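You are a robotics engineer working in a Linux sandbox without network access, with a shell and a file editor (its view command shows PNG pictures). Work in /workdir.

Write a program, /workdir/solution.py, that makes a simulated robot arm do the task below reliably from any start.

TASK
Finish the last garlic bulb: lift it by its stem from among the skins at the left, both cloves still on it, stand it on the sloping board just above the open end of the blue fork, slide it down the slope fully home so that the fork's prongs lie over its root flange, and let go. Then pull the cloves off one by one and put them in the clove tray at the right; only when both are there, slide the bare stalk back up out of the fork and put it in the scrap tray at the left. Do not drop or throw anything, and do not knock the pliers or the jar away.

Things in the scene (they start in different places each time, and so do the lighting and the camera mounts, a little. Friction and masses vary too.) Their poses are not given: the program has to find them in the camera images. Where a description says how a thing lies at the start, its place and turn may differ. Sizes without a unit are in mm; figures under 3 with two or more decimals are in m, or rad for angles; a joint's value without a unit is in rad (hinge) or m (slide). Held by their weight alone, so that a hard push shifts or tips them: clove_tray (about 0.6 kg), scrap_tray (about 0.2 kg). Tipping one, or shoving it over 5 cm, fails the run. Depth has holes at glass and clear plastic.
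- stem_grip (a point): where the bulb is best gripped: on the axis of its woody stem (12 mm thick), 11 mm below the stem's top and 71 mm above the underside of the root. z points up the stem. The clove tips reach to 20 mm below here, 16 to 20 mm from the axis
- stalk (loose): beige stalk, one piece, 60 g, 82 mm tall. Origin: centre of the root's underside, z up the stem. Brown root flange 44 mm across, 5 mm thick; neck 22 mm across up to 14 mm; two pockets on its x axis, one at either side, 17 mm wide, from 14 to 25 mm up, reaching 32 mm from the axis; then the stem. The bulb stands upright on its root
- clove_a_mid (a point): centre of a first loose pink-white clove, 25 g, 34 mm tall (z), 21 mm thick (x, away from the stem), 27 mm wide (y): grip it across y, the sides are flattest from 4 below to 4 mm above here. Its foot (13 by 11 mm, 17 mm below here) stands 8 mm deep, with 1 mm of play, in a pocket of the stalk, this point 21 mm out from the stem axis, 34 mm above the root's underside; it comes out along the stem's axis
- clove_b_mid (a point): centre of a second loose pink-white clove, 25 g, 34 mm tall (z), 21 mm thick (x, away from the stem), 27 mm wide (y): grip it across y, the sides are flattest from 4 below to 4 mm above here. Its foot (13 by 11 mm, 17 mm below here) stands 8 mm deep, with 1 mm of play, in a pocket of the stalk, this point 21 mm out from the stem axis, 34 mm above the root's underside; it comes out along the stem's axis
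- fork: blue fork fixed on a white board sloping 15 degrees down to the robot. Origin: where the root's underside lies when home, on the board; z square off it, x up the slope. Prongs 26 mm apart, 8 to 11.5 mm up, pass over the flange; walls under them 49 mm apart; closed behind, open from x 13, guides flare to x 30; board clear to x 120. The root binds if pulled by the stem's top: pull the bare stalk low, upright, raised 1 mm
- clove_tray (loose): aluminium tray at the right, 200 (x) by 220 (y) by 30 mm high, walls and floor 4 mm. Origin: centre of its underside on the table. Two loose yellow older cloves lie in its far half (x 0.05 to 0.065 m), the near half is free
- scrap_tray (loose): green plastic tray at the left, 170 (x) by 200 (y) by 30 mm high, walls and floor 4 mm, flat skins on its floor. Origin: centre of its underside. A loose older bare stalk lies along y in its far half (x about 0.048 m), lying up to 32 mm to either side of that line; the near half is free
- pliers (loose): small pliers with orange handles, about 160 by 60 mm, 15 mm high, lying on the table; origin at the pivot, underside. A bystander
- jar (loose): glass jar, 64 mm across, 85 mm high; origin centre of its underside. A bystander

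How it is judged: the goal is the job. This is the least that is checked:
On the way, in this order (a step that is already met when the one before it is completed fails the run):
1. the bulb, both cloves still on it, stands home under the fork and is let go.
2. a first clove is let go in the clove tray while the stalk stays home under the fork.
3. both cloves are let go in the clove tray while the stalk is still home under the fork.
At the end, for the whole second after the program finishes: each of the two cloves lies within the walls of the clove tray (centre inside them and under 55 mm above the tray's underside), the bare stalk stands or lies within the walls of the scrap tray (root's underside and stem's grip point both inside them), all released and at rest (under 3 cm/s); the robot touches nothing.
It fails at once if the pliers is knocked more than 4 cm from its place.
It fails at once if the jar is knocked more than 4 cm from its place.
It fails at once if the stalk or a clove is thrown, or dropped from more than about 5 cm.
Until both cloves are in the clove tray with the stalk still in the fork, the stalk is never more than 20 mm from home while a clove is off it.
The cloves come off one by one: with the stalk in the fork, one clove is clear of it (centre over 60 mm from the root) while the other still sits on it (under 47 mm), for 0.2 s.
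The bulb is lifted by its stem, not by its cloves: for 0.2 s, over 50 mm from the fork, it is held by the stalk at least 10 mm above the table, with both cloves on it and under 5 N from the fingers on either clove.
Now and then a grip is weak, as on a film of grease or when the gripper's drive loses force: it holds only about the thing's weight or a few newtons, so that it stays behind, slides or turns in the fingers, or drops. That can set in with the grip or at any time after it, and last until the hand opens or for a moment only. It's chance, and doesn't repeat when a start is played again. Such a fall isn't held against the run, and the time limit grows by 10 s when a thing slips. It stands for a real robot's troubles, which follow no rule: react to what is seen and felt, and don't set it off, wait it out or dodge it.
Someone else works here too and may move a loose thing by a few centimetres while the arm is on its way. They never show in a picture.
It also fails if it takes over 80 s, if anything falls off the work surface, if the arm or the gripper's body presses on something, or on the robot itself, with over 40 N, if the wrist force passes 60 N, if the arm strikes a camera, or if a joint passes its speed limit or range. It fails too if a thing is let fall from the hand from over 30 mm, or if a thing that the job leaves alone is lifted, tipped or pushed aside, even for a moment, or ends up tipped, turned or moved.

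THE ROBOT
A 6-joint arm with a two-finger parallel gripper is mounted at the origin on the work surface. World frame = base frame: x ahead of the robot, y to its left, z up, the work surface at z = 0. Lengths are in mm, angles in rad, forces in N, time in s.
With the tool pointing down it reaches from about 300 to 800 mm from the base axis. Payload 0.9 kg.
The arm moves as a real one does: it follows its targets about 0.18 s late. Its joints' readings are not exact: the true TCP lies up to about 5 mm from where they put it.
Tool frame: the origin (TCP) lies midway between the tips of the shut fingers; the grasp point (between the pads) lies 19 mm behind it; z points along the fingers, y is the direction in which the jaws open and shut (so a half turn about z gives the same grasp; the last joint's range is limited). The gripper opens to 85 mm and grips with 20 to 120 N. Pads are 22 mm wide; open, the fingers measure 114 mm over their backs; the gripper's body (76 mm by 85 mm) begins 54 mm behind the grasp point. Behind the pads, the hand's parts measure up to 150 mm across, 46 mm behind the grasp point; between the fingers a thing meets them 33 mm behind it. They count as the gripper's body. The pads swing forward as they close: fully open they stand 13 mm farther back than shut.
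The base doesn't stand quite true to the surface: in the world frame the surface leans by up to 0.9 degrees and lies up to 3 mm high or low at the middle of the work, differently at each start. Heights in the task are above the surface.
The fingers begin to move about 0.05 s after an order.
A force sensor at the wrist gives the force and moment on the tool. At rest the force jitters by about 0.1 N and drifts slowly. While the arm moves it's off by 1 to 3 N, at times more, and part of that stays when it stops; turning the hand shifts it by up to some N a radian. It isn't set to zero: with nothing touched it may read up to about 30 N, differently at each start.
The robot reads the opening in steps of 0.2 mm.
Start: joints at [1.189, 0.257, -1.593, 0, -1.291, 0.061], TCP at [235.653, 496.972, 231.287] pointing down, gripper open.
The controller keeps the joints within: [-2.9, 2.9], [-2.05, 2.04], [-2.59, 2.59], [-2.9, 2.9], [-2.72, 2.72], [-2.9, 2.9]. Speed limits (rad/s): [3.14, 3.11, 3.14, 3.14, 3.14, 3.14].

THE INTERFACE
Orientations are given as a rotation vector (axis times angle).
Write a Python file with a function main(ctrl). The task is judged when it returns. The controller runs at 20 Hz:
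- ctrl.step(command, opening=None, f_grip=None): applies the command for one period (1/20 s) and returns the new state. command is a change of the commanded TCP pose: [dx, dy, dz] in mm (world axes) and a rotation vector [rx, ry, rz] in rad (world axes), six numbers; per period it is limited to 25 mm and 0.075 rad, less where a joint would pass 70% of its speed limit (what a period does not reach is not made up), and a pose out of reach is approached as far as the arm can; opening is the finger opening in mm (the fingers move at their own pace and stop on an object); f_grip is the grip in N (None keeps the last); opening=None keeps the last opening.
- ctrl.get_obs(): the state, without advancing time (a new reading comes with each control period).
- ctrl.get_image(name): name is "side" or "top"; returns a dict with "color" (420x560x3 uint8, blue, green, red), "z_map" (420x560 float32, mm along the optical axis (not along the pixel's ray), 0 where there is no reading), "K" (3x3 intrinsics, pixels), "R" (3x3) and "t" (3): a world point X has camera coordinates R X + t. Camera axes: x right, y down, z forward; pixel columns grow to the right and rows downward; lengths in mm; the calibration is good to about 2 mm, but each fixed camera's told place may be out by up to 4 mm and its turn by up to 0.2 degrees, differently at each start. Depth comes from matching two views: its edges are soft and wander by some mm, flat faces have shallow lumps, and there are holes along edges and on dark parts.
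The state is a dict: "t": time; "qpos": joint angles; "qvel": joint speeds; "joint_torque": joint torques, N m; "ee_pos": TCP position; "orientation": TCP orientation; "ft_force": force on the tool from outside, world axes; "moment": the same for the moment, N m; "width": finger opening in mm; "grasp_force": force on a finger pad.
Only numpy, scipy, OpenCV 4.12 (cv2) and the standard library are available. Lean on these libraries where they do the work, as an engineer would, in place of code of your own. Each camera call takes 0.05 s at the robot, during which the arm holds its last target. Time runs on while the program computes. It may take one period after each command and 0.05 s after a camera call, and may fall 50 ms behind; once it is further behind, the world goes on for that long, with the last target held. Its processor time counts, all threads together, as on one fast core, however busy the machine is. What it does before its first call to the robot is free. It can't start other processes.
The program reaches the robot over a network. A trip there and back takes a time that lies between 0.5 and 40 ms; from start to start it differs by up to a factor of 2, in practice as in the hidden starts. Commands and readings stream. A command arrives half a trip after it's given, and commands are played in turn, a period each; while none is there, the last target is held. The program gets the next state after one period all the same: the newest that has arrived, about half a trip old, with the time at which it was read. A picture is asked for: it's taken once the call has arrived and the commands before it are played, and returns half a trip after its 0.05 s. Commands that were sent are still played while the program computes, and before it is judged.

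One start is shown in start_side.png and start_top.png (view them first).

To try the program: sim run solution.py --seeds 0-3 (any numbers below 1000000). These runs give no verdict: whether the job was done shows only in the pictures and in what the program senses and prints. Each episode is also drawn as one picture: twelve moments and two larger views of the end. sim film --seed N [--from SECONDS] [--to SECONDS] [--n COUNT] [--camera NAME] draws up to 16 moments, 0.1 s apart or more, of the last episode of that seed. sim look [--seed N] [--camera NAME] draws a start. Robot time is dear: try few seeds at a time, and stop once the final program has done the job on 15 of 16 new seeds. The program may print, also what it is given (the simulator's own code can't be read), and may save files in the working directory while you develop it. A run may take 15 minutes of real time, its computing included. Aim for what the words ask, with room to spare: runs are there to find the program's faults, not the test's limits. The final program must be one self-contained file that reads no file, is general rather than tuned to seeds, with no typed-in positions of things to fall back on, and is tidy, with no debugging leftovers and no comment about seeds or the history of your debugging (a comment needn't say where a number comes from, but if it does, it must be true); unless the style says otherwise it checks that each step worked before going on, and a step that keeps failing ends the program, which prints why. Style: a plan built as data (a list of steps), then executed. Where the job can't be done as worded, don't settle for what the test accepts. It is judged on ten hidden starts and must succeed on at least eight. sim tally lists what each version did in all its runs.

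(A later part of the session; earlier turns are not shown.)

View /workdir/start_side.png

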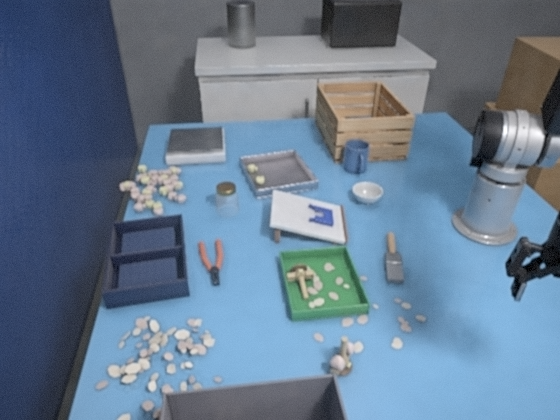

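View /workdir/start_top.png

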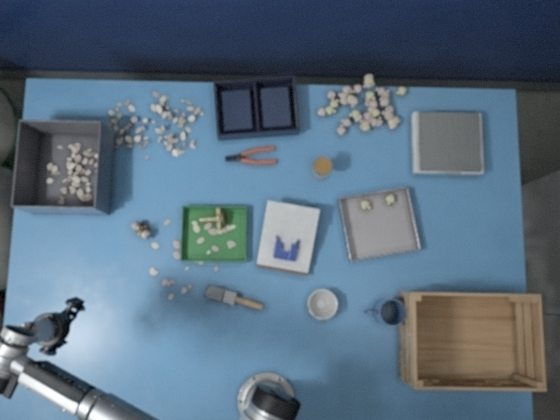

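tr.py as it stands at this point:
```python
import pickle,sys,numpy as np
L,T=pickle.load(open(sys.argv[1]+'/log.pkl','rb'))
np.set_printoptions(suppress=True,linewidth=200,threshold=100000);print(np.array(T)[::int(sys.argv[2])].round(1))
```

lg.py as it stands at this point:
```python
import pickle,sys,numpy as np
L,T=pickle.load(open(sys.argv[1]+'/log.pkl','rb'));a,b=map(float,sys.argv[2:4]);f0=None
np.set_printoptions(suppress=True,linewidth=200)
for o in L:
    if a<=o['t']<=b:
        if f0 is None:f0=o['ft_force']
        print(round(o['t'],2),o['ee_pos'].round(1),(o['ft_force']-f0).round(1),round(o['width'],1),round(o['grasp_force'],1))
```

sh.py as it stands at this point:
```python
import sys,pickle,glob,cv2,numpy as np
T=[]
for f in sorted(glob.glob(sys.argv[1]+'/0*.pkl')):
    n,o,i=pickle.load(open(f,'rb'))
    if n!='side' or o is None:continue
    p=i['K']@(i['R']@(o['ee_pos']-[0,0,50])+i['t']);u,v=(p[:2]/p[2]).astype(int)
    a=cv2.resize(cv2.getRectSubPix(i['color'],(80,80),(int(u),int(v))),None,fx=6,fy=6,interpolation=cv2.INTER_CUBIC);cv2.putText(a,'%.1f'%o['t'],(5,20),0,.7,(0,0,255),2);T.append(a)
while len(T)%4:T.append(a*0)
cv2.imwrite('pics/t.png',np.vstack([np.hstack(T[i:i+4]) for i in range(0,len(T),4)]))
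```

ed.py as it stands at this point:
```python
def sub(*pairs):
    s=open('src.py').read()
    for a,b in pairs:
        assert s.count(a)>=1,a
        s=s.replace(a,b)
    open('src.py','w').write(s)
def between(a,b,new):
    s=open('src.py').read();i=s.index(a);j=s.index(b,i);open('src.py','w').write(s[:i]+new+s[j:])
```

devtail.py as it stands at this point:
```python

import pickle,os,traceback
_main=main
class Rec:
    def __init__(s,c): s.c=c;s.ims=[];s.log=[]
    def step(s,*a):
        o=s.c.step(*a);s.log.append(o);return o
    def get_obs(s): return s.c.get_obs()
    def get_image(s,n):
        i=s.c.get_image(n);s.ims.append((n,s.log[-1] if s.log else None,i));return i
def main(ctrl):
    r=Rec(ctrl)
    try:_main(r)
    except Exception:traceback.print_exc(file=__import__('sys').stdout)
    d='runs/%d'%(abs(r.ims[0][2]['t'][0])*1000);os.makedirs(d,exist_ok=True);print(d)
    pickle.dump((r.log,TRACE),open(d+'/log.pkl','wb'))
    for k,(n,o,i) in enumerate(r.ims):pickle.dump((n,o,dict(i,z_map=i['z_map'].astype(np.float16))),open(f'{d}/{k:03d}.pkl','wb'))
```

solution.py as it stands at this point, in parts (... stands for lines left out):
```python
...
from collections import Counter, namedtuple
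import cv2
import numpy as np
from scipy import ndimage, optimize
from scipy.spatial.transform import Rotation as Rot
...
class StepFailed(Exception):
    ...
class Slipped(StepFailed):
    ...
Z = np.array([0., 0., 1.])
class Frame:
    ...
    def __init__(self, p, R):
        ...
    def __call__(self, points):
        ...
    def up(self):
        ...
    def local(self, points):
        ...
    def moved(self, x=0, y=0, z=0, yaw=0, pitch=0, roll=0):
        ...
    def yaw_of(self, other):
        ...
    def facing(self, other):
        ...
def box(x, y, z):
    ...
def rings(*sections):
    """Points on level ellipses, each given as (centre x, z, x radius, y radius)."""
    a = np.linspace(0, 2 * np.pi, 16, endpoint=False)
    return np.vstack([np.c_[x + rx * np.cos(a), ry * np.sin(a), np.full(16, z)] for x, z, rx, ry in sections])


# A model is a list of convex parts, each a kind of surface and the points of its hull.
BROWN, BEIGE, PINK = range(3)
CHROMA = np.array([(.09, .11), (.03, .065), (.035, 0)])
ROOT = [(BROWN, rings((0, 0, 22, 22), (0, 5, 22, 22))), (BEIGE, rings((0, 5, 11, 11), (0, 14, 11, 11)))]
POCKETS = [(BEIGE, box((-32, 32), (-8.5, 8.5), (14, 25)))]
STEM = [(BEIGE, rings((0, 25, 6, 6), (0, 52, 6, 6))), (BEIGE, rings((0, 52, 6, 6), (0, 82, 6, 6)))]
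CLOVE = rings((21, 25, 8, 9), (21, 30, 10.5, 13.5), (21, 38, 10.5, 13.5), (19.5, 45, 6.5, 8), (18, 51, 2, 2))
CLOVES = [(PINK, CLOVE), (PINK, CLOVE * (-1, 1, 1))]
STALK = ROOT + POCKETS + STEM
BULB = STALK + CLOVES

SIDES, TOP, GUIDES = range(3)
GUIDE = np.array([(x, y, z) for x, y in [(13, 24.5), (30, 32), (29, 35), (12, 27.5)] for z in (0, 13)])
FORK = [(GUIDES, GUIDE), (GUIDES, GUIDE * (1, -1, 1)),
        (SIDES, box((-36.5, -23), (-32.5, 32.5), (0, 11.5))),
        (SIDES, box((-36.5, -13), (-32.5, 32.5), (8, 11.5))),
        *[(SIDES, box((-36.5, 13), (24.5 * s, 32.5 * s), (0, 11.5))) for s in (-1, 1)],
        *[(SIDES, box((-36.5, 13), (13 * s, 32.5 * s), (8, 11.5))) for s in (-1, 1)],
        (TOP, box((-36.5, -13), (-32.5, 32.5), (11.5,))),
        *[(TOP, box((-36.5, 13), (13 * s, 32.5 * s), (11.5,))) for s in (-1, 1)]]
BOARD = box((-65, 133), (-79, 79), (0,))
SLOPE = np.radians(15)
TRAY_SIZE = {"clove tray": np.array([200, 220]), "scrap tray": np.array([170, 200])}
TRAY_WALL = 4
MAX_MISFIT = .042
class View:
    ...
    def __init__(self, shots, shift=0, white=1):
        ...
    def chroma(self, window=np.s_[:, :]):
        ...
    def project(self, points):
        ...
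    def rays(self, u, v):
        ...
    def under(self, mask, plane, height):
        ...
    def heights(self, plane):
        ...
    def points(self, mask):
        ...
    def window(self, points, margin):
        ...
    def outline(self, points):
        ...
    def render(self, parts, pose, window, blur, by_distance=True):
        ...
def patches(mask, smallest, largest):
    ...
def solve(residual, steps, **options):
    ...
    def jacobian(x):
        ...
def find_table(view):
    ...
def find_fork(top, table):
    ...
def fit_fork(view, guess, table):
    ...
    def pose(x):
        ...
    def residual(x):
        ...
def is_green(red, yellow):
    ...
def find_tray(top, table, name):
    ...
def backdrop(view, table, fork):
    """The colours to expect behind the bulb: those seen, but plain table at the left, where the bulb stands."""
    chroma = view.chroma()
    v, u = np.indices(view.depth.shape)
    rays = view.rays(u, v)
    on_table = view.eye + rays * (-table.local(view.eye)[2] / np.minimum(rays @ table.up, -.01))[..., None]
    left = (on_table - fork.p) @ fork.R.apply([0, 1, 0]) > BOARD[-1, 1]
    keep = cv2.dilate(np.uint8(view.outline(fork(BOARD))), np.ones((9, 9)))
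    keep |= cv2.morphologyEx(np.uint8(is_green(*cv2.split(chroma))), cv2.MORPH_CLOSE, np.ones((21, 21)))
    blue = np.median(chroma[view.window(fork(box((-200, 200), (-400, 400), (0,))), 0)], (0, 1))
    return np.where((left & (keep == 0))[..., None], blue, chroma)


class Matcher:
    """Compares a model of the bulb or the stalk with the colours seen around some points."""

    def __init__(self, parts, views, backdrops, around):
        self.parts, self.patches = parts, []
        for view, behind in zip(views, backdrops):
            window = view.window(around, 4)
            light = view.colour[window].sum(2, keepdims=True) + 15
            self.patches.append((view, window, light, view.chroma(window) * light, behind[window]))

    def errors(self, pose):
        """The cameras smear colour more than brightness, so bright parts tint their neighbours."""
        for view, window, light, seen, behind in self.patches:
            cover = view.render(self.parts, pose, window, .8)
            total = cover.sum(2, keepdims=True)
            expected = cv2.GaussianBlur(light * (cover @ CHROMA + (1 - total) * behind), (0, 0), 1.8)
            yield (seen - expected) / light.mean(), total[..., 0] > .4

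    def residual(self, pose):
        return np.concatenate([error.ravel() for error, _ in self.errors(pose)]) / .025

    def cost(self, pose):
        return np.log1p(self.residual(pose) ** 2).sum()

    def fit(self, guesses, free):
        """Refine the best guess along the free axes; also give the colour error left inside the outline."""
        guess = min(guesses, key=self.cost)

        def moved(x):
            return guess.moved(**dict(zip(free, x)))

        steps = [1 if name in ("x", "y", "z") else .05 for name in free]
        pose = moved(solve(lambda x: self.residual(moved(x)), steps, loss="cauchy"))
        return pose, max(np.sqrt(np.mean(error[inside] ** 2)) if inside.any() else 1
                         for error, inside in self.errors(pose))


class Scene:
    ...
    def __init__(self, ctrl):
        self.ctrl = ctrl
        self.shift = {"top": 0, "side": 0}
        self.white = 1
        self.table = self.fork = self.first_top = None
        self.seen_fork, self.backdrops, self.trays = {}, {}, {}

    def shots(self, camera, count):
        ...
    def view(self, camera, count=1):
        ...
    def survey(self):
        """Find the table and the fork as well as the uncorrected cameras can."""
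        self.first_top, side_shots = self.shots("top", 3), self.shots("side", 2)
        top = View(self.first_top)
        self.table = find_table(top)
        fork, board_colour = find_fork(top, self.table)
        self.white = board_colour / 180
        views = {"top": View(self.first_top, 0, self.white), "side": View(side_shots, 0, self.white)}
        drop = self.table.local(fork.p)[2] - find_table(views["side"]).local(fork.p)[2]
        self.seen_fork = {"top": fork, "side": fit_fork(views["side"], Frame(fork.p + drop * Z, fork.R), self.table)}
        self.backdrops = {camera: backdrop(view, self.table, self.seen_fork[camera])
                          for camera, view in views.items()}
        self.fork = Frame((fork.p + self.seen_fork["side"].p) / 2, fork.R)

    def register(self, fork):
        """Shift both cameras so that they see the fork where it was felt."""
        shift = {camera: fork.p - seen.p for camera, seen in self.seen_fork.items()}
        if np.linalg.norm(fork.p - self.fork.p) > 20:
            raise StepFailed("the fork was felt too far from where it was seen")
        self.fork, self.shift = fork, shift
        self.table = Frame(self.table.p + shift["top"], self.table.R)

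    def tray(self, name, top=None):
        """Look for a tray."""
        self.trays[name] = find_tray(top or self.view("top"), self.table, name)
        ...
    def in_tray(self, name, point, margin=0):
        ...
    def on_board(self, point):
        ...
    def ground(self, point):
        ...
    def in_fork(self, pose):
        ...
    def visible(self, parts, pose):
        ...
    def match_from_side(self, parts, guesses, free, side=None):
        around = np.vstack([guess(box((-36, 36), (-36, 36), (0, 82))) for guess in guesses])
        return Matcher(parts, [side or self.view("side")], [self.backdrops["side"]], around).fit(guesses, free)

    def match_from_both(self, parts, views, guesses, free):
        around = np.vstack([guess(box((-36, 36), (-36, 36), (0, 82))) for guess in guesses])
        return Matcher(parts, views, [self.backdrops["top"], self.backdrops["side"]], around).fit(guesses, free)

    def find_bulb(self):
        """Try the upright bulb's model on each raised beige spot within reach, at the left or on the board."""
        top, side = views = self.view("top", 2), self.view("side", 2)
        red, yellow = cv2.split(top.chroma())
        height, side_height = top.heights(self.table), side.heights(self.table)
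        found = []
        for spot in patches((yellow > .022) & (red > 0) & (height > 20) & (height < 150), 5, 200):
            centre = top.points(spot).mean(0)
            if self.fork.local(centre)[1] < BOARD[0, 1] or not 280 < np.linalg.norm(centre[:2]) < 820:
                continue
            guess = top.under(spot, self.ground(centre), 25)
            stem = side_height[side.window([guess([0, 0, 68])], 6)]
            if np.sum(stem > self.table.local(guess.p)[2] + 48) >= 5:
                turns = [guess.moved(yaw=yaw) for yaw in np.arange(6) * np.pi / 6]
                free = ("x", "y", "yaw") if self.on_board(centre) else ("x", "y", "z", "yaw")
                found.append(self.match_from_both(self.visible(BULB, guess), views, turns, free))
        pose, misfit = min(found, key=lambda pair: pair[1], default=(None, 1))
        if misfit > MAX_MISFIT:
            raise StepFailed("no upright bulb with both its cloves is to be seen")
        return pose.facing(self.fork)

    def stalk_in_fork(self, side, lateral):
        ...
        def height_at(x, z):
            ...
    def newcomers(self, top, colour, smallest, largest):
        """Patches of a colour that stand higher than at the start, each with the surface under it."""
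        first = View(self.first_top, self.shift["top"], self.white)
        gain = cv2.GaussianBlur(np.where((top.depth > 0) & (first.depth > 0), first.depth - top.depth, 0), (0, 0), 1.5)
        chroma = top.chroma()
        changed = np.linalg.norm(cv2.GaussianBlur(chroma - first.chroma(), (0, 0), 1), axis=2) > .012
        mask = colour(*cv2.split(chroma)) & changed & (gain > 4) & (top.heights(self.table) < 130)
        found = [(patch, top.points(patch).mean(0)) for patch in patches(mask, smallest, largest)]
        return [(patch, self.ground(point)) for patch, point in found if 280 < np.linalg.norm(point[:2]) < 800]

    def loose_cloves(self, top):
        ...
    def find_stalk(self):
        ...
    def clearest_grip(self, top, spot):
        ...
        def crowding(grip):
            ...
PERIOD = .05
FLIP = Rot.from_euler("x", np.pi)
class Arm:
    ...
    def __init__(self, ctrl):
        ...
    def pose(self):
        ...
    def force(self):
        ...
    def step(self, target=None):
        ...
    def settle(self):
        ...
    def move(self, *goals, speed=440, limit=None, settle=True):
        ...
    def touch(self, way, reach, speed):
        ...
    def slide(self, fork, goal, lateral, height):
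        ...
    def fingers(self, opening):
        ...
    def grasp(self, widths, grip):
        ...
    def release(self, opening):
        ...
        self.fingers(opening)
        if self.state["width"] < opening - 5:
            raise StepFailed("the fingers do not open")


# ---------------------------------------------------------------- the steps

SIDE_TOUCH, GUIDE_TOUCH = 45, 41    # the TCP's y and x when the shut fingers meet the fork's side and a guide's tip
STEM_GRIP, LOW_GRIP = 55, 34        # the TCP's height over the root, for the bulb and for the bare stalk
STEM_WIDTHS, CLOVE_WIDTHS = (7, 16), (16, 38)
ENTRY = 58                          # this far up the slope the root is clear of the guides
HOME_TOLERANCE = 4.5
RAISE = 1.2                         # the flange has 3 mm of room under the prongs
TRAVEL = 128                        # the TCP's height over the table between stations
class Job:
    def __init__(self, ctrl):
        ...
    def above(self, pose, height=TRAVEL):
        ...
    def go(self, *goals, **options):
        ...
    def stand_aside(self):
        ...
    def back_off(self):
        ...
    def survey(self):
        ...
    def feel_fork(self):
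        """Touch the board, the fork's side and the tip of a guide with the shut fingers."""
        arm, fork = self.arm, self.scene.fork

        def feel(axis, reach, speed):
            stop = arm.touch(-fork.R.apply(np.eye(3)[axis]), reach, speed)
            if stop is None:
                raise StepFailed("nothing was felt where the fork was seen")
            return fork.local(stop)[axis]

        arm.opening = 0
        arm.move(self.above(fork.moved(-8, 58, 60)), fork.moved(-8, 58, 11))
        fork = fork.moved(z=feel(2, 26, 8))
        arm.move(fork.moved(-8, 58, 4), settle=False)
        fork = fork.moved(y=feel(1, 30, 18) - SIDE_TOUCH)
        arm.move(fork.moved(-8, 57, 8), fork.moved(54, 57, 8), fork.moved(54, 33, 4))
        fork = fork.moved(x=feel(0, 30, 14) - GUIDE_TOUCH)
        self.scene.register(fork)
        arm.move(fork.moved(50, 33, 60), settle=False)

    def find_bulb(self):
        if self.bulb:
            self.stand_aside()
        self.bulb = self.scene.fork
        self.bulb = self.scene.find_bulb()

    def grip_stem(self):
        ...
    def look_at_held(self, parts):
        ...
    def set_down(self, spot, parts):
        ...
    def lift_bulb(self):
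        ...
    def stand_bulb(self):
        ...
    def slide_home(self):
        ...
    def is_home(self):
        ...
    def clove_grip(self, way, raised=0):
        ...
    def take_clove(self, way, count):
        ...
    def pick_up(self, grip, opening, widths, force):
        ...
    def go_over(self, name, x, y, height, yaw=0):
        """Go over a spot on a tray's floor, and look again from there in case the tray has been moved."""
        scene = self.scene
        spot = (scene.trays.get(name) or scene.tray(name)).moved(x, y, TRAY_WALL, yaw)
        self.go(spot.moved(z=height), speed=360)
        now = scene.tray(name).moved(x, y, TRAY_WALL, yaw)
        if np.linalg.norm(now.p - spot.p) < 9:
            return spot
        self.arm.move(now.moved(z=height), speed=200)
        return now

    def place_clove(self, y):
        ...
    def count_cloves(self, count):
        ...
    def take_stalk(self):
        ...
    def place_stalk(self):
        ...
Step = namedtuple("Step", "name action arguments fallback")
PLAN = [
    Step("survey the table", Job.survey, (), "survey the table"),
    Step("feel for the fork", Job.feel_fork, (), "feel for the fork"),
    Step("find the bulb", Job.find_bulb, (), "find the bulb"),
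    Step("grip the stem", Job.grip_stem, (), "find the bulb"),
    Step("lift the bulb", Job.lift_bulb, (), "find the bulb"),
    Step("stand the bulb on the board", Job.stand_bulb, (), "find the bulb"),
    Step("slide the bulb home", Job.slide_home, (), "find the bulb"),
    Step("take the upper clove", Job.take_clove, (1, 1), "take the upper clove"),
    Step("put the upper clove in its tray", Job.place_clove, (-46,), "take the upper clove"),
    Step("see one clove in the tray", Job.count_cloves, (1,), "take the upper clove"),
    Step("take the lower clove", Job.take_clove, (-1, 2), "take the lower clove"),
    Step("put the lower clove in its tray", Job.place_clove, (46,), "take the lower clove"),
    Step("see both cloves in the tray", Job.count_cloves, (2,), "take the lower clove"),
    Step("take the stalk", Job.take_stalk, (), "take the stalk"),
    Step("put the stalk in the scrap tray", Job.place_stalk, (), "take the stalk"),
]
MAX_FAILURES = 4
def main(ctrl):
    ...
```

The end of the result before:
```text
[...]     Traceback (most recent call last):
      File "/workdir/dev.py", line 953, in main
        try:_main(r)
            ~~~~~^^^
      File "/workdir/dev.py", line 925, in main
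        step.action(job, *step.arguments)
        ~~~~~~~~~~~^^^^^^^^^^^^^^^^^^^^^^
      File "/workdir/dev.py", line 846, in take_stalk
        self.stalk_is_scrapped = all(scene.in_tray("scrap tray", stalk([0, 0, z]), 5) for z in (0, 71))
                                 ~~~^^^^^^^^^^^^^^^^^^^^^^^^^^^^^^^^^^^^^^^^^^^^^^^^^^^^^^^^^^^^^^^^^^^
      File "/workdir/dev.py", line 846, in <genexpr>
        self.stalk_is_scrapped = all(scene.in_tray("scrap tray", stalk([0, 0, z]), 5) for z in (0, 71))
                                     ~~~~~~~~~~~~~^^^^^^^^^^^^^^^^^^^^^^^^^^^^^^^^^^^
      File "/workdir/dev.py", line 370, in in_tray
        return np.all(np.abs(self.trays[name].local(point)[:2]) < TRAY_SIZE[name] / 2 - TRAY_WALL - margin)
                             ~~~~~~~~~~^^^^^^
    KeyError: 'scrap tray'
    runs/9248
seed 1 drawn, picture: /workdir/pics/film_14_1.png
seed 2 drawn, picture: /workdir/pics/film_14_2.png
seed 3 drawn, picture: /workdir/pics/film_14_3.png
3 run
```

```bash
cd /workdir; python3 tr.py runs/9248 2; python3 lg.py runs/9248 6.2 10.5 | awk 'NR%2==0'; python3 sh.py runs/9248
```

View /workdir/pics/t.png

```text
[[59.2 -0.  -1.2  0.1 -1.6 12.4 58.9  0.   0. ]
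 [58.5  0.2 -1.1  0.5 -0.4  3.4 58.9  0.   0. ]
 [58.1  0.4 -1.1  0.4 -0.4  2.8 58.6  0.   0. ]
 [58.   0.4 -1.1  0.5 -0.5  2.5 57.4  0.   0. ]
 [58.1  0.4 -0.8  0.1 -0.4  0.3 55.1 -0.   0.1]
 [57.9  0.5  0.1  0.6 -0.2  0.6 52.  -0.1  0.3]
 [55.   1.1  0.4  0.3 -1.   0.6 48.8 -0.3  0.2]
 [52.3  1.9  0.6  0.6  0.1  0.3 45.6 -0.6  0.1]
 [49.3  1.6  0.6 -0.   0.1  0.9 42.4 -1.  -0. ]
 [46.1  0.7  0.6 -0.1  0.1 -0.  39.2 -1.4 -0.2]
 [42.8 -0.2  0.4 -0.2 -0.5 -0.1 36.  -1.5 -0.3]
 [39.6 -0.8  0.3 -0.2 -0.2  0.2 32.8 -1.4 -0.4]
 [36.4 -1.1  0.2 -0.3 -0.   0.3 30.4 -1.2 -0.5]
 [33.4 -1.1  0.1 -0.  -0.3  0.1 28.  -0.9 -0.5]
 [30.9 -0.9  0.1  0.1 -0.5  0.1 25.6 -0.6 -0.5]
 [28.4 -0.7 -0.  -0.2 -0.4  0.4 23.2 -0.4 -0.5]
 [26.2 -0.3 -0.   0.5  0.8  0.2 20.8 -0.3 -0.5]
 [24.3  0.1  0.1  2.2  2.6  0.4 18.4 -0.2 -0.5]
 [22.   0.4  0.1  3.   4.2  0.1 16.  -0.3 -0.6]
 [19.5  0.8  0.1  2.6  5.5  0.4 13.6 -0.3 -0.6]
 [17.   1.1 -0.   3.2  6.   0.3 11.2 -0.3 -0.6]
 [14.4  1.6 -0.1  2.1  5.4  0.4  8.8 -0.2 -0.6]
 [11.3  1.9 -0.3  0.7  2.8  0.3  6.4 -0.1 -0.6]
 [ 8.9  2.1 -0.3  0.9  2.4  0.4  4.  -0.1 -0.5]
 [ 6.6  2.2 -0.2  0.3  1.9  0.3  2.2 -0.1 -0.4]
 [ 4.3  2.2 -0.   0.4  2.2  0.5  1.  -0.1 -0.4]
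 [ 2.7  2.2  0.1  1.   3.   0.3 -0.2 -0.1 -0.4]
 [ 1.4  2.2  0.1  1.3  3.4  0.3 -1.4 -0.1 -0.4]
 [ 0.5  2.2  0.1  2.1  3.2 -0.  -2.6 -0.1 -0.4]
 [ 0.   2.2  0.3  3.4  3.2 -0.3 -3.8  0.  -0.5]
 [-0.6  2.2  0.5  4.9  2.8 -0.  -5.   0.1 -0.6]
 [-1.1  2.3  0.6  6.   2.8 -0.2 -6.2  0.2 -0.7]]
6.28 [498.9  59.8  32.3] [0.6 0.2 0. ] 0.0 0.0
6.38 [498.9  59.8  33.4] [ 0.6  0.3 -0.1] 0.0 0.0
6.48 [498.8  58.5  33.5] [0.3 0.2 0.1] 0.0 0.0
6.58 [498.6  56.2  33.4] [0.3 0.5 0.2] 0.0 0.0
6.68 [498.6  53.8  33.2] [-0.1  0.5 -0.1] 0.0 0.0
6.78 [499.4  51.8  33.7] [ 0.6  0.1 -0.2] 0.0 0.0
6.88 [500.4  49.9  34.3] [ 0.2  0.1 -0.5] 0.0 0.0
6.98 [501.2  48.1  34.8] [ 0.3  0.3 -0.2] 0.0 0.0
7.08 [502.   46.4  35.2] [ 0.4 -0.1 -0.1] 0.0 0.0
7.18 [502.6  44.7  35.3] [ 0.4  0.1 -0.2] 0.0 0.0
7.28 [502.8  43.3  34.8] [-3.2  7.5  7.6] -0.0 4.4
7.38 [502.9  43.1  34.8] [-5.9 14.   8.8] -0.0 7.7
7.48 [502.8  43.5  34.8] [-1.4  1.7  1.1] -0.0 1.1
7.58 [503.  44.  35.] [ 0.6 -0.3 -0.2] 0.0 0.0
7.68 [502.9  45.8  35.2] [ 0.3 -0.2 -0.1] 0.0 0.0
7.78 [502.1  50.4  36.4] [ 0.4 -0.2  0.4] 0.0 0.0
7.88 [505.1  55.1  39.4] [-1.  -0.4  0.2] 0.0 0.0
7.98 [520.   60.2  45.9] [-0.5  0.   0.4] 0.0 0.0
8.08 [535.9  64.7  50.5] [1.1 0.7 0.2] 0.0 0.0
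8.18 [548.9  66.5  53.3] [0.7 0.3 0. ] 0.0 0.0
8.28 [556.6  60.9  53.2] [0.5 0.7 0.3] 0.0 0.0
8.38 [560.4  52.7  51.7] [ 0.3 -0.8  0.4] 0.0 0.0
8.48 [561.9  48.7  51. ] [ 0.4 -0.1 -0.3] 0.0 0.0
8.58 [562.5  47.8  51. ] [ 0.4  0.2 -0.4] 0.0 0.0
8.68 [562.8  47.8  51. ] [ 0.3  0.5 -0.4] 0.0 0.0
8.78 [562.8  47.8  51. ] [ 0.3  0.4 -0.3] 0.0 0.0
8.88 [562.8  47.7  51. ] [ 0.2  0.2 -0.5] 0.0 0.0
8.98 [562.3  47.4  50.6] [ 1.2 -0.  -0.2] 0.0 0.0
9.08 [559.9  46.8  48.6] [ 0.5  0.7 -0.6] 0.0 0.0
9.18 [558.   46.3  47.8] [ 0.3 -0.1 -0.4] 0.0 0.0
9.28 [556.9  46.   48.1] [ 0.2 -0.  -0.1] 0.0 0.0
9.38 [555.8  45.6  48.3] [ 0.1  0.  -0.4] 0.0 0.0
9.48 [554.5  45.2  48.1] [ 0.2 -0.2  0.1] 0.0 0.0
9.58 [553.3  44.9  47.8] [ 0.4  0.  -0. ] 0.0 0.0
9.68 [552.   44.5  47.5] [ 0.3  0.1 -0.1] 0.0 0.0
9.78 [550.7  44.2  47.1] [ 0.3  0.1 -0.1] 0.0 0.0
9.88 [549.4  43.8  46.7] [ 0.5 -0.1  0.1] 0.0 0.0
9.98 [548.1  43.4  46.4] [ 0.4 -0.2 -0.2] 0.0 0.0
10.08 [546.8  43.1  46. ] [ 0.4  0.3 -0.4] 0.0 0.0
10.18 [546.2  42.8  46. ] [ 2.7  1.2 -0.4] 0.0 1.1
10.28 [545.9  42.7  46.1] [ 6.3  2.3 -2. ] 0.0 2.8
10.38 [545.8  42.7  46.2] [ 7.1  2.8 -3.7] 0.0 3.2
10.48 [546.1  42.8  47.1] [ 0.4  0.1 -0.6] 0.0 0.3
```

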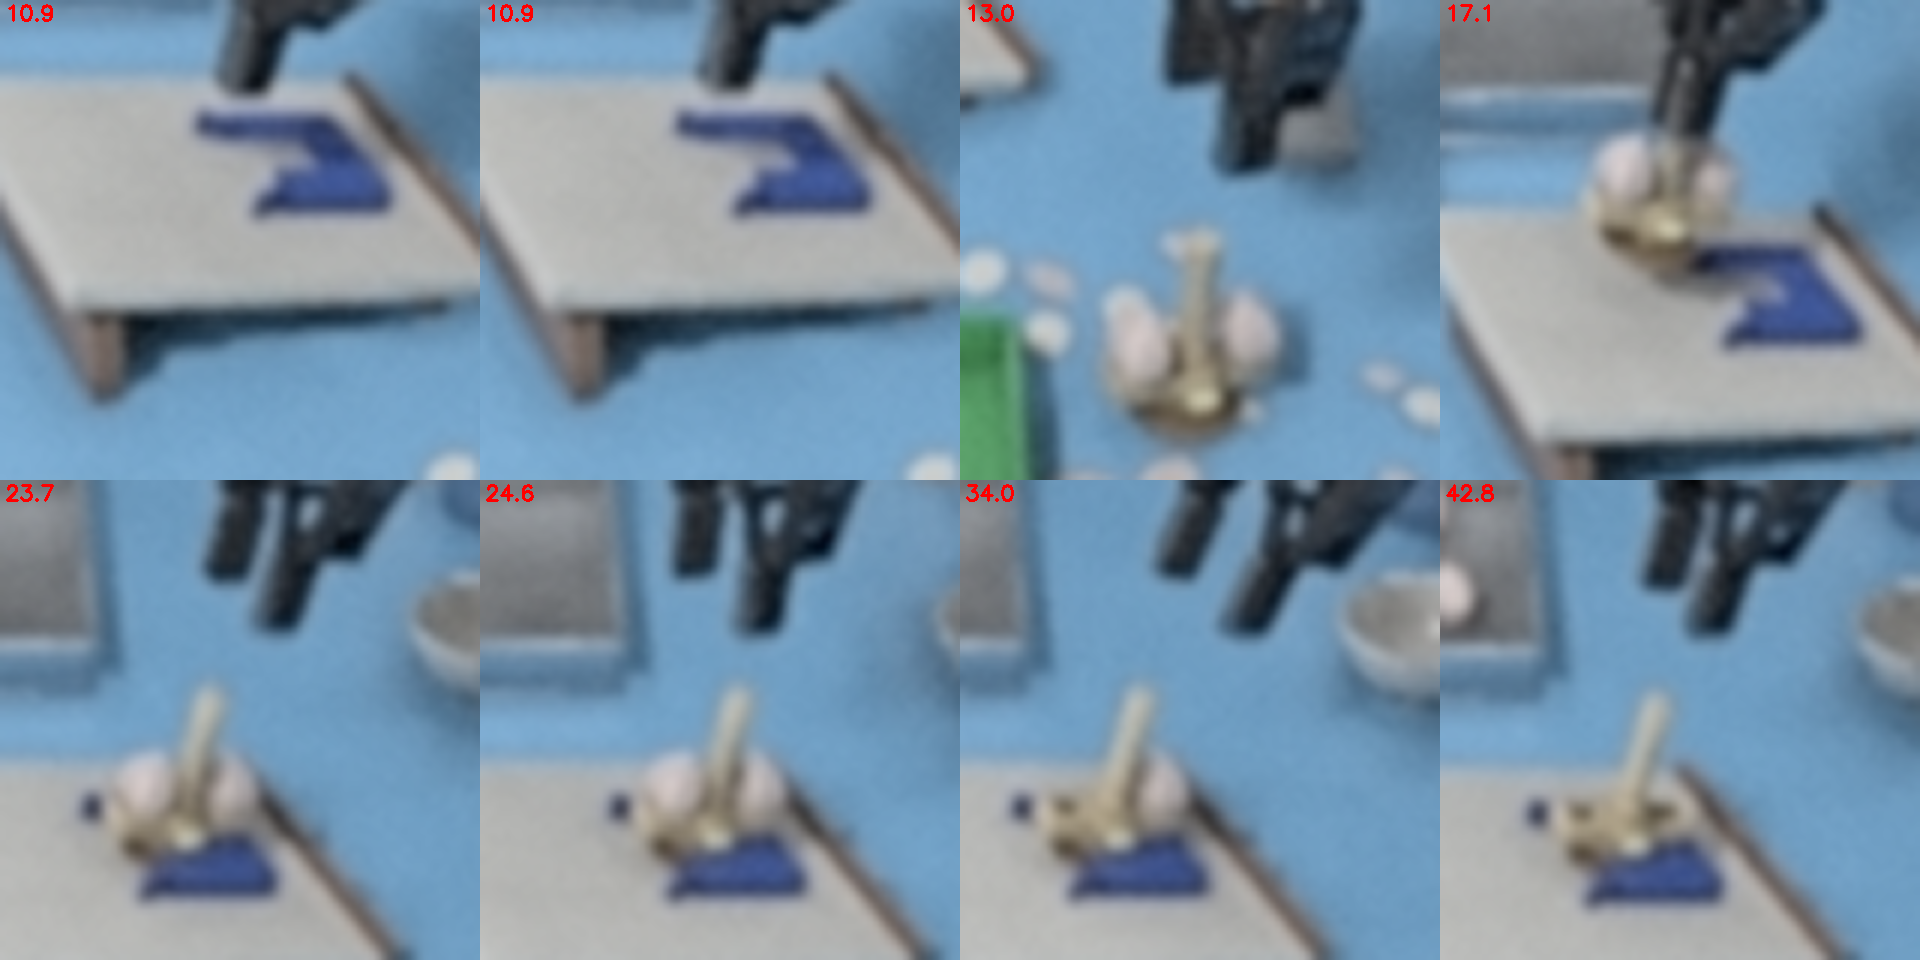

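```bash
cd /workdir; cat > rp.py <<'E'
import pickle,glob,sys
exec(open('src.py').read());TRACE=[]
np.set_printoptions(suppress=True,linewidth=200)
QUIET=False
def log(*a):
    if not QUIET:print(*[x if isinstance(x,(str,bool,np.bool_)) else np.round(x,3 if np.abs(x).max()<.1 else 1) for x in a])
class Fake:
    def __init__(s,d):
        s.L=[pickle.load(open(f,'rb')) for f in sorted(glob.glob(d+'/0*.pkl'))];s.i=0
        for l in s.L:l[2]['z_map']=l[2]['z_map'].astype(np.float32)
    def get_image(s,n):
        s.i+=1;assert s.L[s.i-1][0]==n;return s.L[s.i-1][2]
def load(d,shift=None):
    c=Fake(d);S=Scene(c);S.survey()
    if shift is None:shift=pickle.load(open(d+'/shift.pkl','rb'))['top']
    f=S.seen_fork['top'];S.register(Frame(f.p+shift,f.R));return c,S
def at(c,S,t,n='side'):
    l=min((l for l in c.L if l[1] and l[0]==n),key=lambda l:abs(l[1]['t']-t))
    return View([l[2]],S.shift[n],S.white),Frame(l[1]['ee_pos'],Rot.from_rotvec(l[1]['orientation'])*FLIP)
E
cat > t4.py <<'E'
exec(open('rp.py').read());QUIET=True
rows=[]
KN=[(BEIGE,box((-5,5),(s*7,s*17),(14,24))) for s in(-1,1)]
for d,sh,t,h in(('2165',(.4,-8.5,-2.1),16.9,55.1),('31342',(-9.7,-.7,-2.8),17.1,54.5),('9248',(-3,2.6,-11),17.1,53.4)):
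    c,S=load('runs/'+d,np.array(sh));v,H=at(c,S,t);P=H.moved(z=-h)
    for parts in (ROOT+POCKETS+STEM[:1]+CLOVES,ROOT+POCKETS+STEM[:1]+CLOVES+KN):
        q,m=S.match_from_side(parts,[P],('x','z','pitch'),v);print(d,P.local(q.p).round(1),np.degrees((P.R.inv()*q.R).as_rotvec()).round(1),round(m,4))
    u0,v0=v.project(P([0,0,25])).astype(int)-22
    a=cv2.resize(v.colour[v0:v0+44,u0:u0+44].clip(0,255).astype(np.uint8),None,fx=10,fy=10,interpolation=cv2.INTER_CUBIC);b=a.copy()
    for kd,p in BULB+KN:cv2.polylines(a,[cv2.convexHull(np.int32((v.project(P(p))-(u0,v0)+.5)*10))],True,(0,0,255))
    M=Matcher(parts,[v],[S.backdrops['side']],P(box((-36,36),(-36,36),(0,82))));e=next(M.errors(P))[0]
    rows.append(np.hstack([b,a]+[cv2.resize(cv2.applyColorMap(np.uint8(np.clip(e[...,k]*2500+128,0,255)),cv2.COLORMAP_TURBO),(440,440),interpolation=0) for k in(0,1)]))
cv2.imwrite('pics/t.png',np.vstack(rows))
E
python3 t4.py
```

View /workdir/pics/t.png

```text
2165 [-3.   0.   4.2] [0.  0.4 0. ] 0.0152
2165 [-1.9  0.   4.3] [ 0. -2.  0.] 0.0152
31342 [ 1.4 -0.   3.6] [ 0.  -1.8  0. ] 0.0128
31342 [1.6 0.  3.5] [ 0.  -2.5  0. ] 0.0127
9248 [0.5 0.  1. ] [-0.  -5.7  0. ] 0.0178
9248 [0.4 0.  1.1] [ 0.  -5.4  0. ] 0.0178
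```

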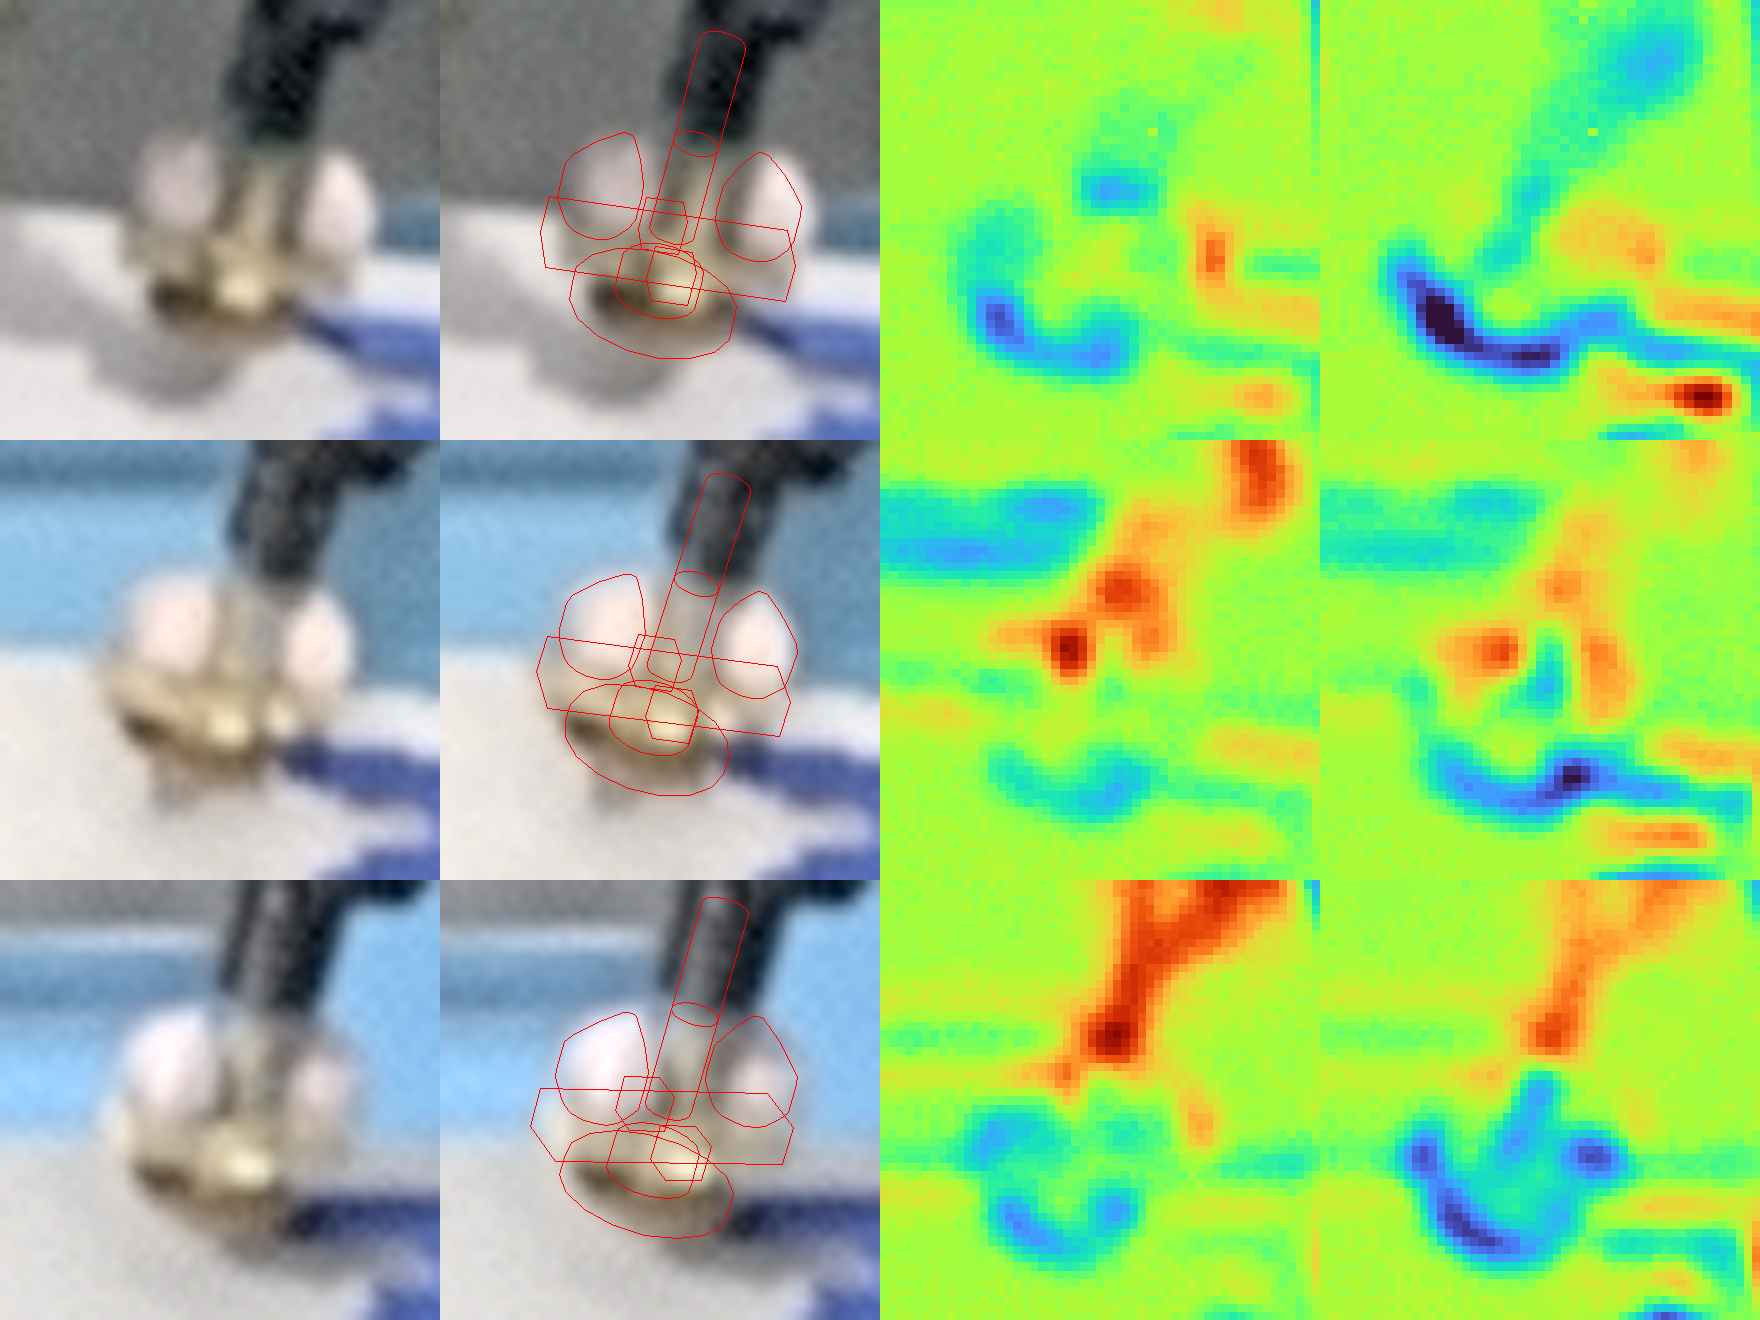

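```bash
cd /workdir; python3 - <<'E'
from ed import *
sub(("CHROMA = np.array([(.09, .11), (.03, .065), (.035, 0)])\n","CHROMA = np.array([(.09, .11), (.03, .065), (.035, 0)])\nBRIGHTEST = np.array([220, 520, 780])  # blue + green + red, where the board has 540\n"),
("            expected = cv2.GaussianBlur(light * (cover @ CHROMA + (1 - total) * behind), (0, 0), 1.8)\n",
"            expected = (cover * np.minimum(light, BRIGHTEST)) @ CHROMA + (1 - total) * light * behind\n"),
("yield (seen - expected) / light.mean()","yield (seen - cv2.GaussianBlur(expected, (0, 0), 1.8)) / light.mean()"),
("        around = np.vstack([guess(box((-36, 36), (-36, 36), (0, 82))) for guess in guesses])\n",""),
("def __init__(self, parts, views, backdrops, around):\n        self.parts, self.patches = parts, []\n",
 "def __init__(self, parts, views, backdrops, guesses):\n        self.parts, self.guesses, self.patches = parts, guesses, []\n        around = np.vstack([guess(points) for guess in guesses for _, points in parts])\n"),
("view.window(around, 4)","view.window(around, 6)"),
("with the colours seen around some points","with the colours seen around some guesses of its pose"),
("def fit(self, guesses, free)","def fit(self, free)"),("min(guesses, key=self.cost)","min(self.guesses, key=self.cost)"),
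("around).fit(guesses, free)","guesses).fit(free)"))
between("        arm.move(self.above(fork.moved(-8, 58, 60))","    def find_bulb(self):\n        if self.bulb",'''        arm.move(self.above(fork.moved(-8, 57, 60)), fork.moved(-8, 57, 11))
        fork = fork.moved(z=feel(2, 26, 8))
        arm.move(fork.moved(-8, 54, FEEL_HEIGHT), settle=False)
        fork = fork.moved(y=feel(1, 30, 18) - SIDE_TOUCH)
        arm.move(fork.moved(-4, 50, 34), fork.moved(11, 0, 34))
        arm.move(fork.moved(11, 0, FEEL_HEIGHT), speed=80, limit=8)
        fork = fork.moved(x=feel(0, 28, 14) - SLOT_TOUCH)
        self.scene.register(fork)
        arm.move(fork.moved(6, 0, 50), settle=False)

''')
sub(("SIDE_TOUCH, GUIDE_TOUCH = 45, 41    # the TCP's y and x when the shut fingers meet the fork's side and a guide's tip",
"FEEL_HEIGHT = 7.5                   # with the TCP this high, only the thin ends of the fingers meet the fork\nSIDE_TOUCH, SLOT_TOUCH = 40.5, -2   # the TCP's y and x when the shut fingers meet the fork's side and the slot's end"),
("the tip of a guide with","the end of its slot with"),
('''shift["top"], self.table.R)
''','''shift["top"], self.table.R)
        self.first_top = View(self.first_shots, shift["top"], self.white)
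        for name in TRAY_SIZE:
            self.tray(name, self.first_top)
'''),
("self.first_top, side_shots = ","self.first_shots, side_shots = "),("View(self.first_top)","View(self.first_shots)"),("View(self.first_top, 0","View(self.first_shots, 0"),
("self.fork = self.first_top = None","self.fork = self.first_shots = self.first_top = None"),
('first = View(self.first_top, self.shift["top"], self.white)','first = self.first_top'),
("(scene.trays.get(name) or scene.tray(name))","scene.trays[name]"),
("        self.scene.register(fork)\n        arm.move(fork.moved(6, 0, 50), settle=False)\n","        arm.move(fork.moved(6, 0, 50), settle=False)\n        self.scene.register(fork)\n"))
E
sed -i "s/    pickle.dump((r.log,TRACE)/    pickle.dump(J.scene.shift,open(d+'\/shift.pkl','wb'))\n&/" devtail.py
sed -i 's/P(box((-36,36),(-36,36),(0,82))))/[P])/' t4.py; python3 t4.py
cat > probe.py <<'E'

_reg=Scene.register
def reg(s,f):
    _reg(s,f);a=J.arm;a.move(f.moved(5,0,7.5),speed=80);o=[]
    for d in(1,-1):
        o.append(f.local(a.touch(f.R.apply([0,d,0]),12,10)));a.move(f.moved(5,0,7.5))
    log("PROBE",*o);a.move(f.moved(6,0,50))
Scene.register=reg
E
cat src.py devlog.py probe.py devtail.py > dev.py; sim run dev.py --seeds 3-5
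```

```text
2165 [-2.7 -0.   2.4] [0.  0.1 0. ] 0.0087
2165 [-3.1 -0.   2.3] [0.  0.7 0. ] 0.0088
31342 [ 1.1 -0.   3. ] [-0.  -1.2 -0. ] 0.0083
31342 [1.2 0.  3.1] [-0.  -1.3 -0. ] 0.0081
9248 [-0.5 -0.   0.5] [-0.  -2.1 -0. ] 0.0111
9248 [-0.3  0.   0.5] [-0.  -2.4 -0. ] 0.0111
seed 3: ran (60.05 s, 0.42 s of it while the program computed)
  peaks (forces smoothed over 0.04 s; joint_speed as a share of its limit): {'wrist_N': 29.46, 'joint_speed': 0.4}
  printed:
    0.0 fork [519.7   2.3  41.3] 15.5 36.4 [ 0.1  5.2 -5.9] 15.2
    11.4 calib [ -2.5   2.6 -10.9] [-2.7 -2.8 -5.2] [-4.6  0.6 -7.1]
    11.4 clove tray [ 617.5 -303.4   -5.2] -4.0 137.7
    11.4 scrap tray [569.5 304.6  -4.6] -8.0 120.6
    15.8 PROBE [4.8 7.3 6.9] [ 5.3 -5.9  7.9]
    16.6 cand [412.4 244.5  -3.5] [-2.  -3.4  3.5] 3.7 0.015
    18.8 relook [-0.2 -0.1 -0. ] -5.1 0.015
    20.4 grasp 10.0 58.5 [-1.   1.  10.3]
    23.0 held 1.0 2.3 -4.0 0.011 58.4
    25.0 set down True [ 1.2 -0.  -1.5]
    28.2 slide 62 -1.6 -0.3 0.6 [6.4 0.7 0.4]
    28.2 release 10.0 58.5
    29.5 stalk [ 1.5 -0.3  0. ] 7.1 0.01 [36.9 40.1  0. ]
    30.5 stalk [ 1.5 -0.3  0. ] 7.8 0.01 [39.  41.3 52.6]
    32.1 grasp 25.3 29.3 [-0.6  0.1  1.5]
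    35.4 clove tray [ 617.5 -303.4   -5.2] -4.0 79.2
    36.5 release 25.3 29.5
    39.2 pink 48 [ 570.3 -345.6   -1.9] 21.4
    39.2 pink 23 [534.5  18.   36.1] 23.9
    39.2 pink 36 [504.3   1.7  26.6] 44.4
    39.7 stalk [ 1.  -0.3  0. ] 1.8 0.011 [ 0.  41.3  0. ]
    41.5 grasp 25.3 29.2 [-2.  -0.1  3.2]
    44.5 clove tray [ 617.5 -303.4   -5.2] -8.0 80.2
    45.4 release 24.5 30.3
    47.9 pink 48 [ 570.3 -345.3   -1.9] 23.0
    47.9 pink 53 [ 561.8 -253.8   -1.9] 20.1
    48.4 stalk [ 1.1 -0.3  0. ] 4.9 0.009 [-0.7 -0.1  0. ]
    50.0 grasp 10.4 58.3 [-0.9 -0.1  1. ]
    52.5 slide 48 50.0 -0.3 0.033 [-0.8  0.2 -0.2]
    55.0 scrap tray [569.5 300.6  -4.6] -8.0 92.5
    55.0 held -2.1 -0.1 -1.6 0.01 58.4
    57.4 set down True [-0.1  0.8  0.9]
    57.4 release 10.4 59.1
    58.6 final [-2.2 -0.6  0. ] 0.009
    58.6 s: done
    runs/9248
seed 4: ran (6.02 s)
  peaks (forces smoothed over 0.04 s; joint_speed as a share of its limit): {'wrist_N': 0.95, 'joint_speed': 0.12}
  printed:
    0.0 s: could not survey the table: the fork is not to be seen
    1.4 s: could not survey the table: the fork is not to be seen
    2.9 s: could not survey the table: the fork is not to be seen
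    4.3 s: could not survey the table: the fork is not to be seen
    Giving up: 'survey the table' keeps failing.
    runs/11861
seed 5: ran (68.21 s, 0.45 s of it while the program computed)
  peaks (forces smoothed over 0.04 s; joint_speed as a share of its limit): {'wrist_N': 23.79, 'joint_speed': 0.34}
  printed:
    0.0 fork [507.6  83.8  33. ] 11.6 35.6 [3.5 2.4 3.8] 10.5
    10.3 calib [-2.6 -1.8  0.5] [-4.4 -4.5 -4.1] [-4.4 -2.4 -0.6]
    10.3 clove tray [ 517.4 -315.8   -7.9] -12.0 140.2
    10.3 scrap tray [613.4 348.2   1.7] -12.0 120.3
    14.7 PROBE [6.4 7.2 8.2] [ 5.3 -6.   7.9]
    15.5 cand [358.7 338.8   8.5] [0.4 4.6 6.8] 4.3 0.016
    17.6 relook [ 0.4 -0.  -0. ] -1.0 0.016
    19.3 grasp 9.8 58.5 [-1.   0.9 10.7]
    19.9 s: could not stand the bulb on the board: it slipped out of the fingers
    23.4 cand [357.4 340.8   8. ] [1.1 0.9 6.3] 3.7 0.015
    25.9 relook [0. 0. 0.] 0.0 0.015
    27.5 grasp 9.8 58.5 [-1.2  1.1  9.8]
    30.2 held -1.2 2.8 0.7 0.01 58.4
    32.0 set down True [0.7 0.2 0.3]
    35.3 slide 63 -1.8 0.2 0.7 [6.5 1.3 1.5]
    35.3 release 9.8 58.5
    36.6 stalk [0.3 0.2 0. ] -2.5 0.008 [43.5 42.8 59.9]
    37.4 stalk [0.2 0.2 0. ] -2.5 0.008 [43.1 40.5 60. ]
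    39.1 grasp 25.3 29.4 [-0.7 -0.3  1. ]
    42.7 clove tray [ 517.4 -315.8   -7.9] -12.0 81.9
    43.8 release 25.3 29.5
    46.6 pink 81 [498.   80.3  31.5] 39.2
    46.6 pink 55 [ 431.4 -346.9   -4.3] 15.2
    47.1 stalk [ 0.5  0.2 -0. ] -7.1 0.009 [ 7.7 42.7 62.3]
    48.8 grasp 25.3 29.0 [-3.7 -0.5  7.3]
    52.1 clove tray [ 517.4 -315.8   -7.9] -12.0 90.5
    53.2 release 25.3 29.5
    55.8 pink 38 [ 475.1 -261.4   -3. ] 24.5
    55.8 pink 55 [ 431.  -346.2   -4.2] 16.4
    55.8 pink 30 [ 200.6 -399.4   -8.9] 101.0
    56.2 stalk [-0.1  0.2 -0. ] -3.4 0.009 [10.8  2.6  0. ]
    57.9 grasp 10.4 58.4 [-1.8  0.2  6.8]
    60.5 slide 50 49.2 -0.014 -0.003 [-0.4 -0.1 -0.3]
    63.0 scrap tray [613.4 344.2   1.6] -12.0 91.1
    63.0 held -2.6 4.0 0.089 0.011 58.4
    65.5 set down True [ 0.   0.4 -1.3]
    65.5 release 10.4 58.9
    66.8 final [-1.9 -2.3 -0. ] 0.006
    66.8 s: done
    runs/11850
seed 3 drawn, picture: /workdir/pics/film_17_3.png
seed 4 drawn, picture: /workdir/pics/film_17_4.png
seed 5 drawn, picture: /workdir/pics/film_17_5.png
3 run
```

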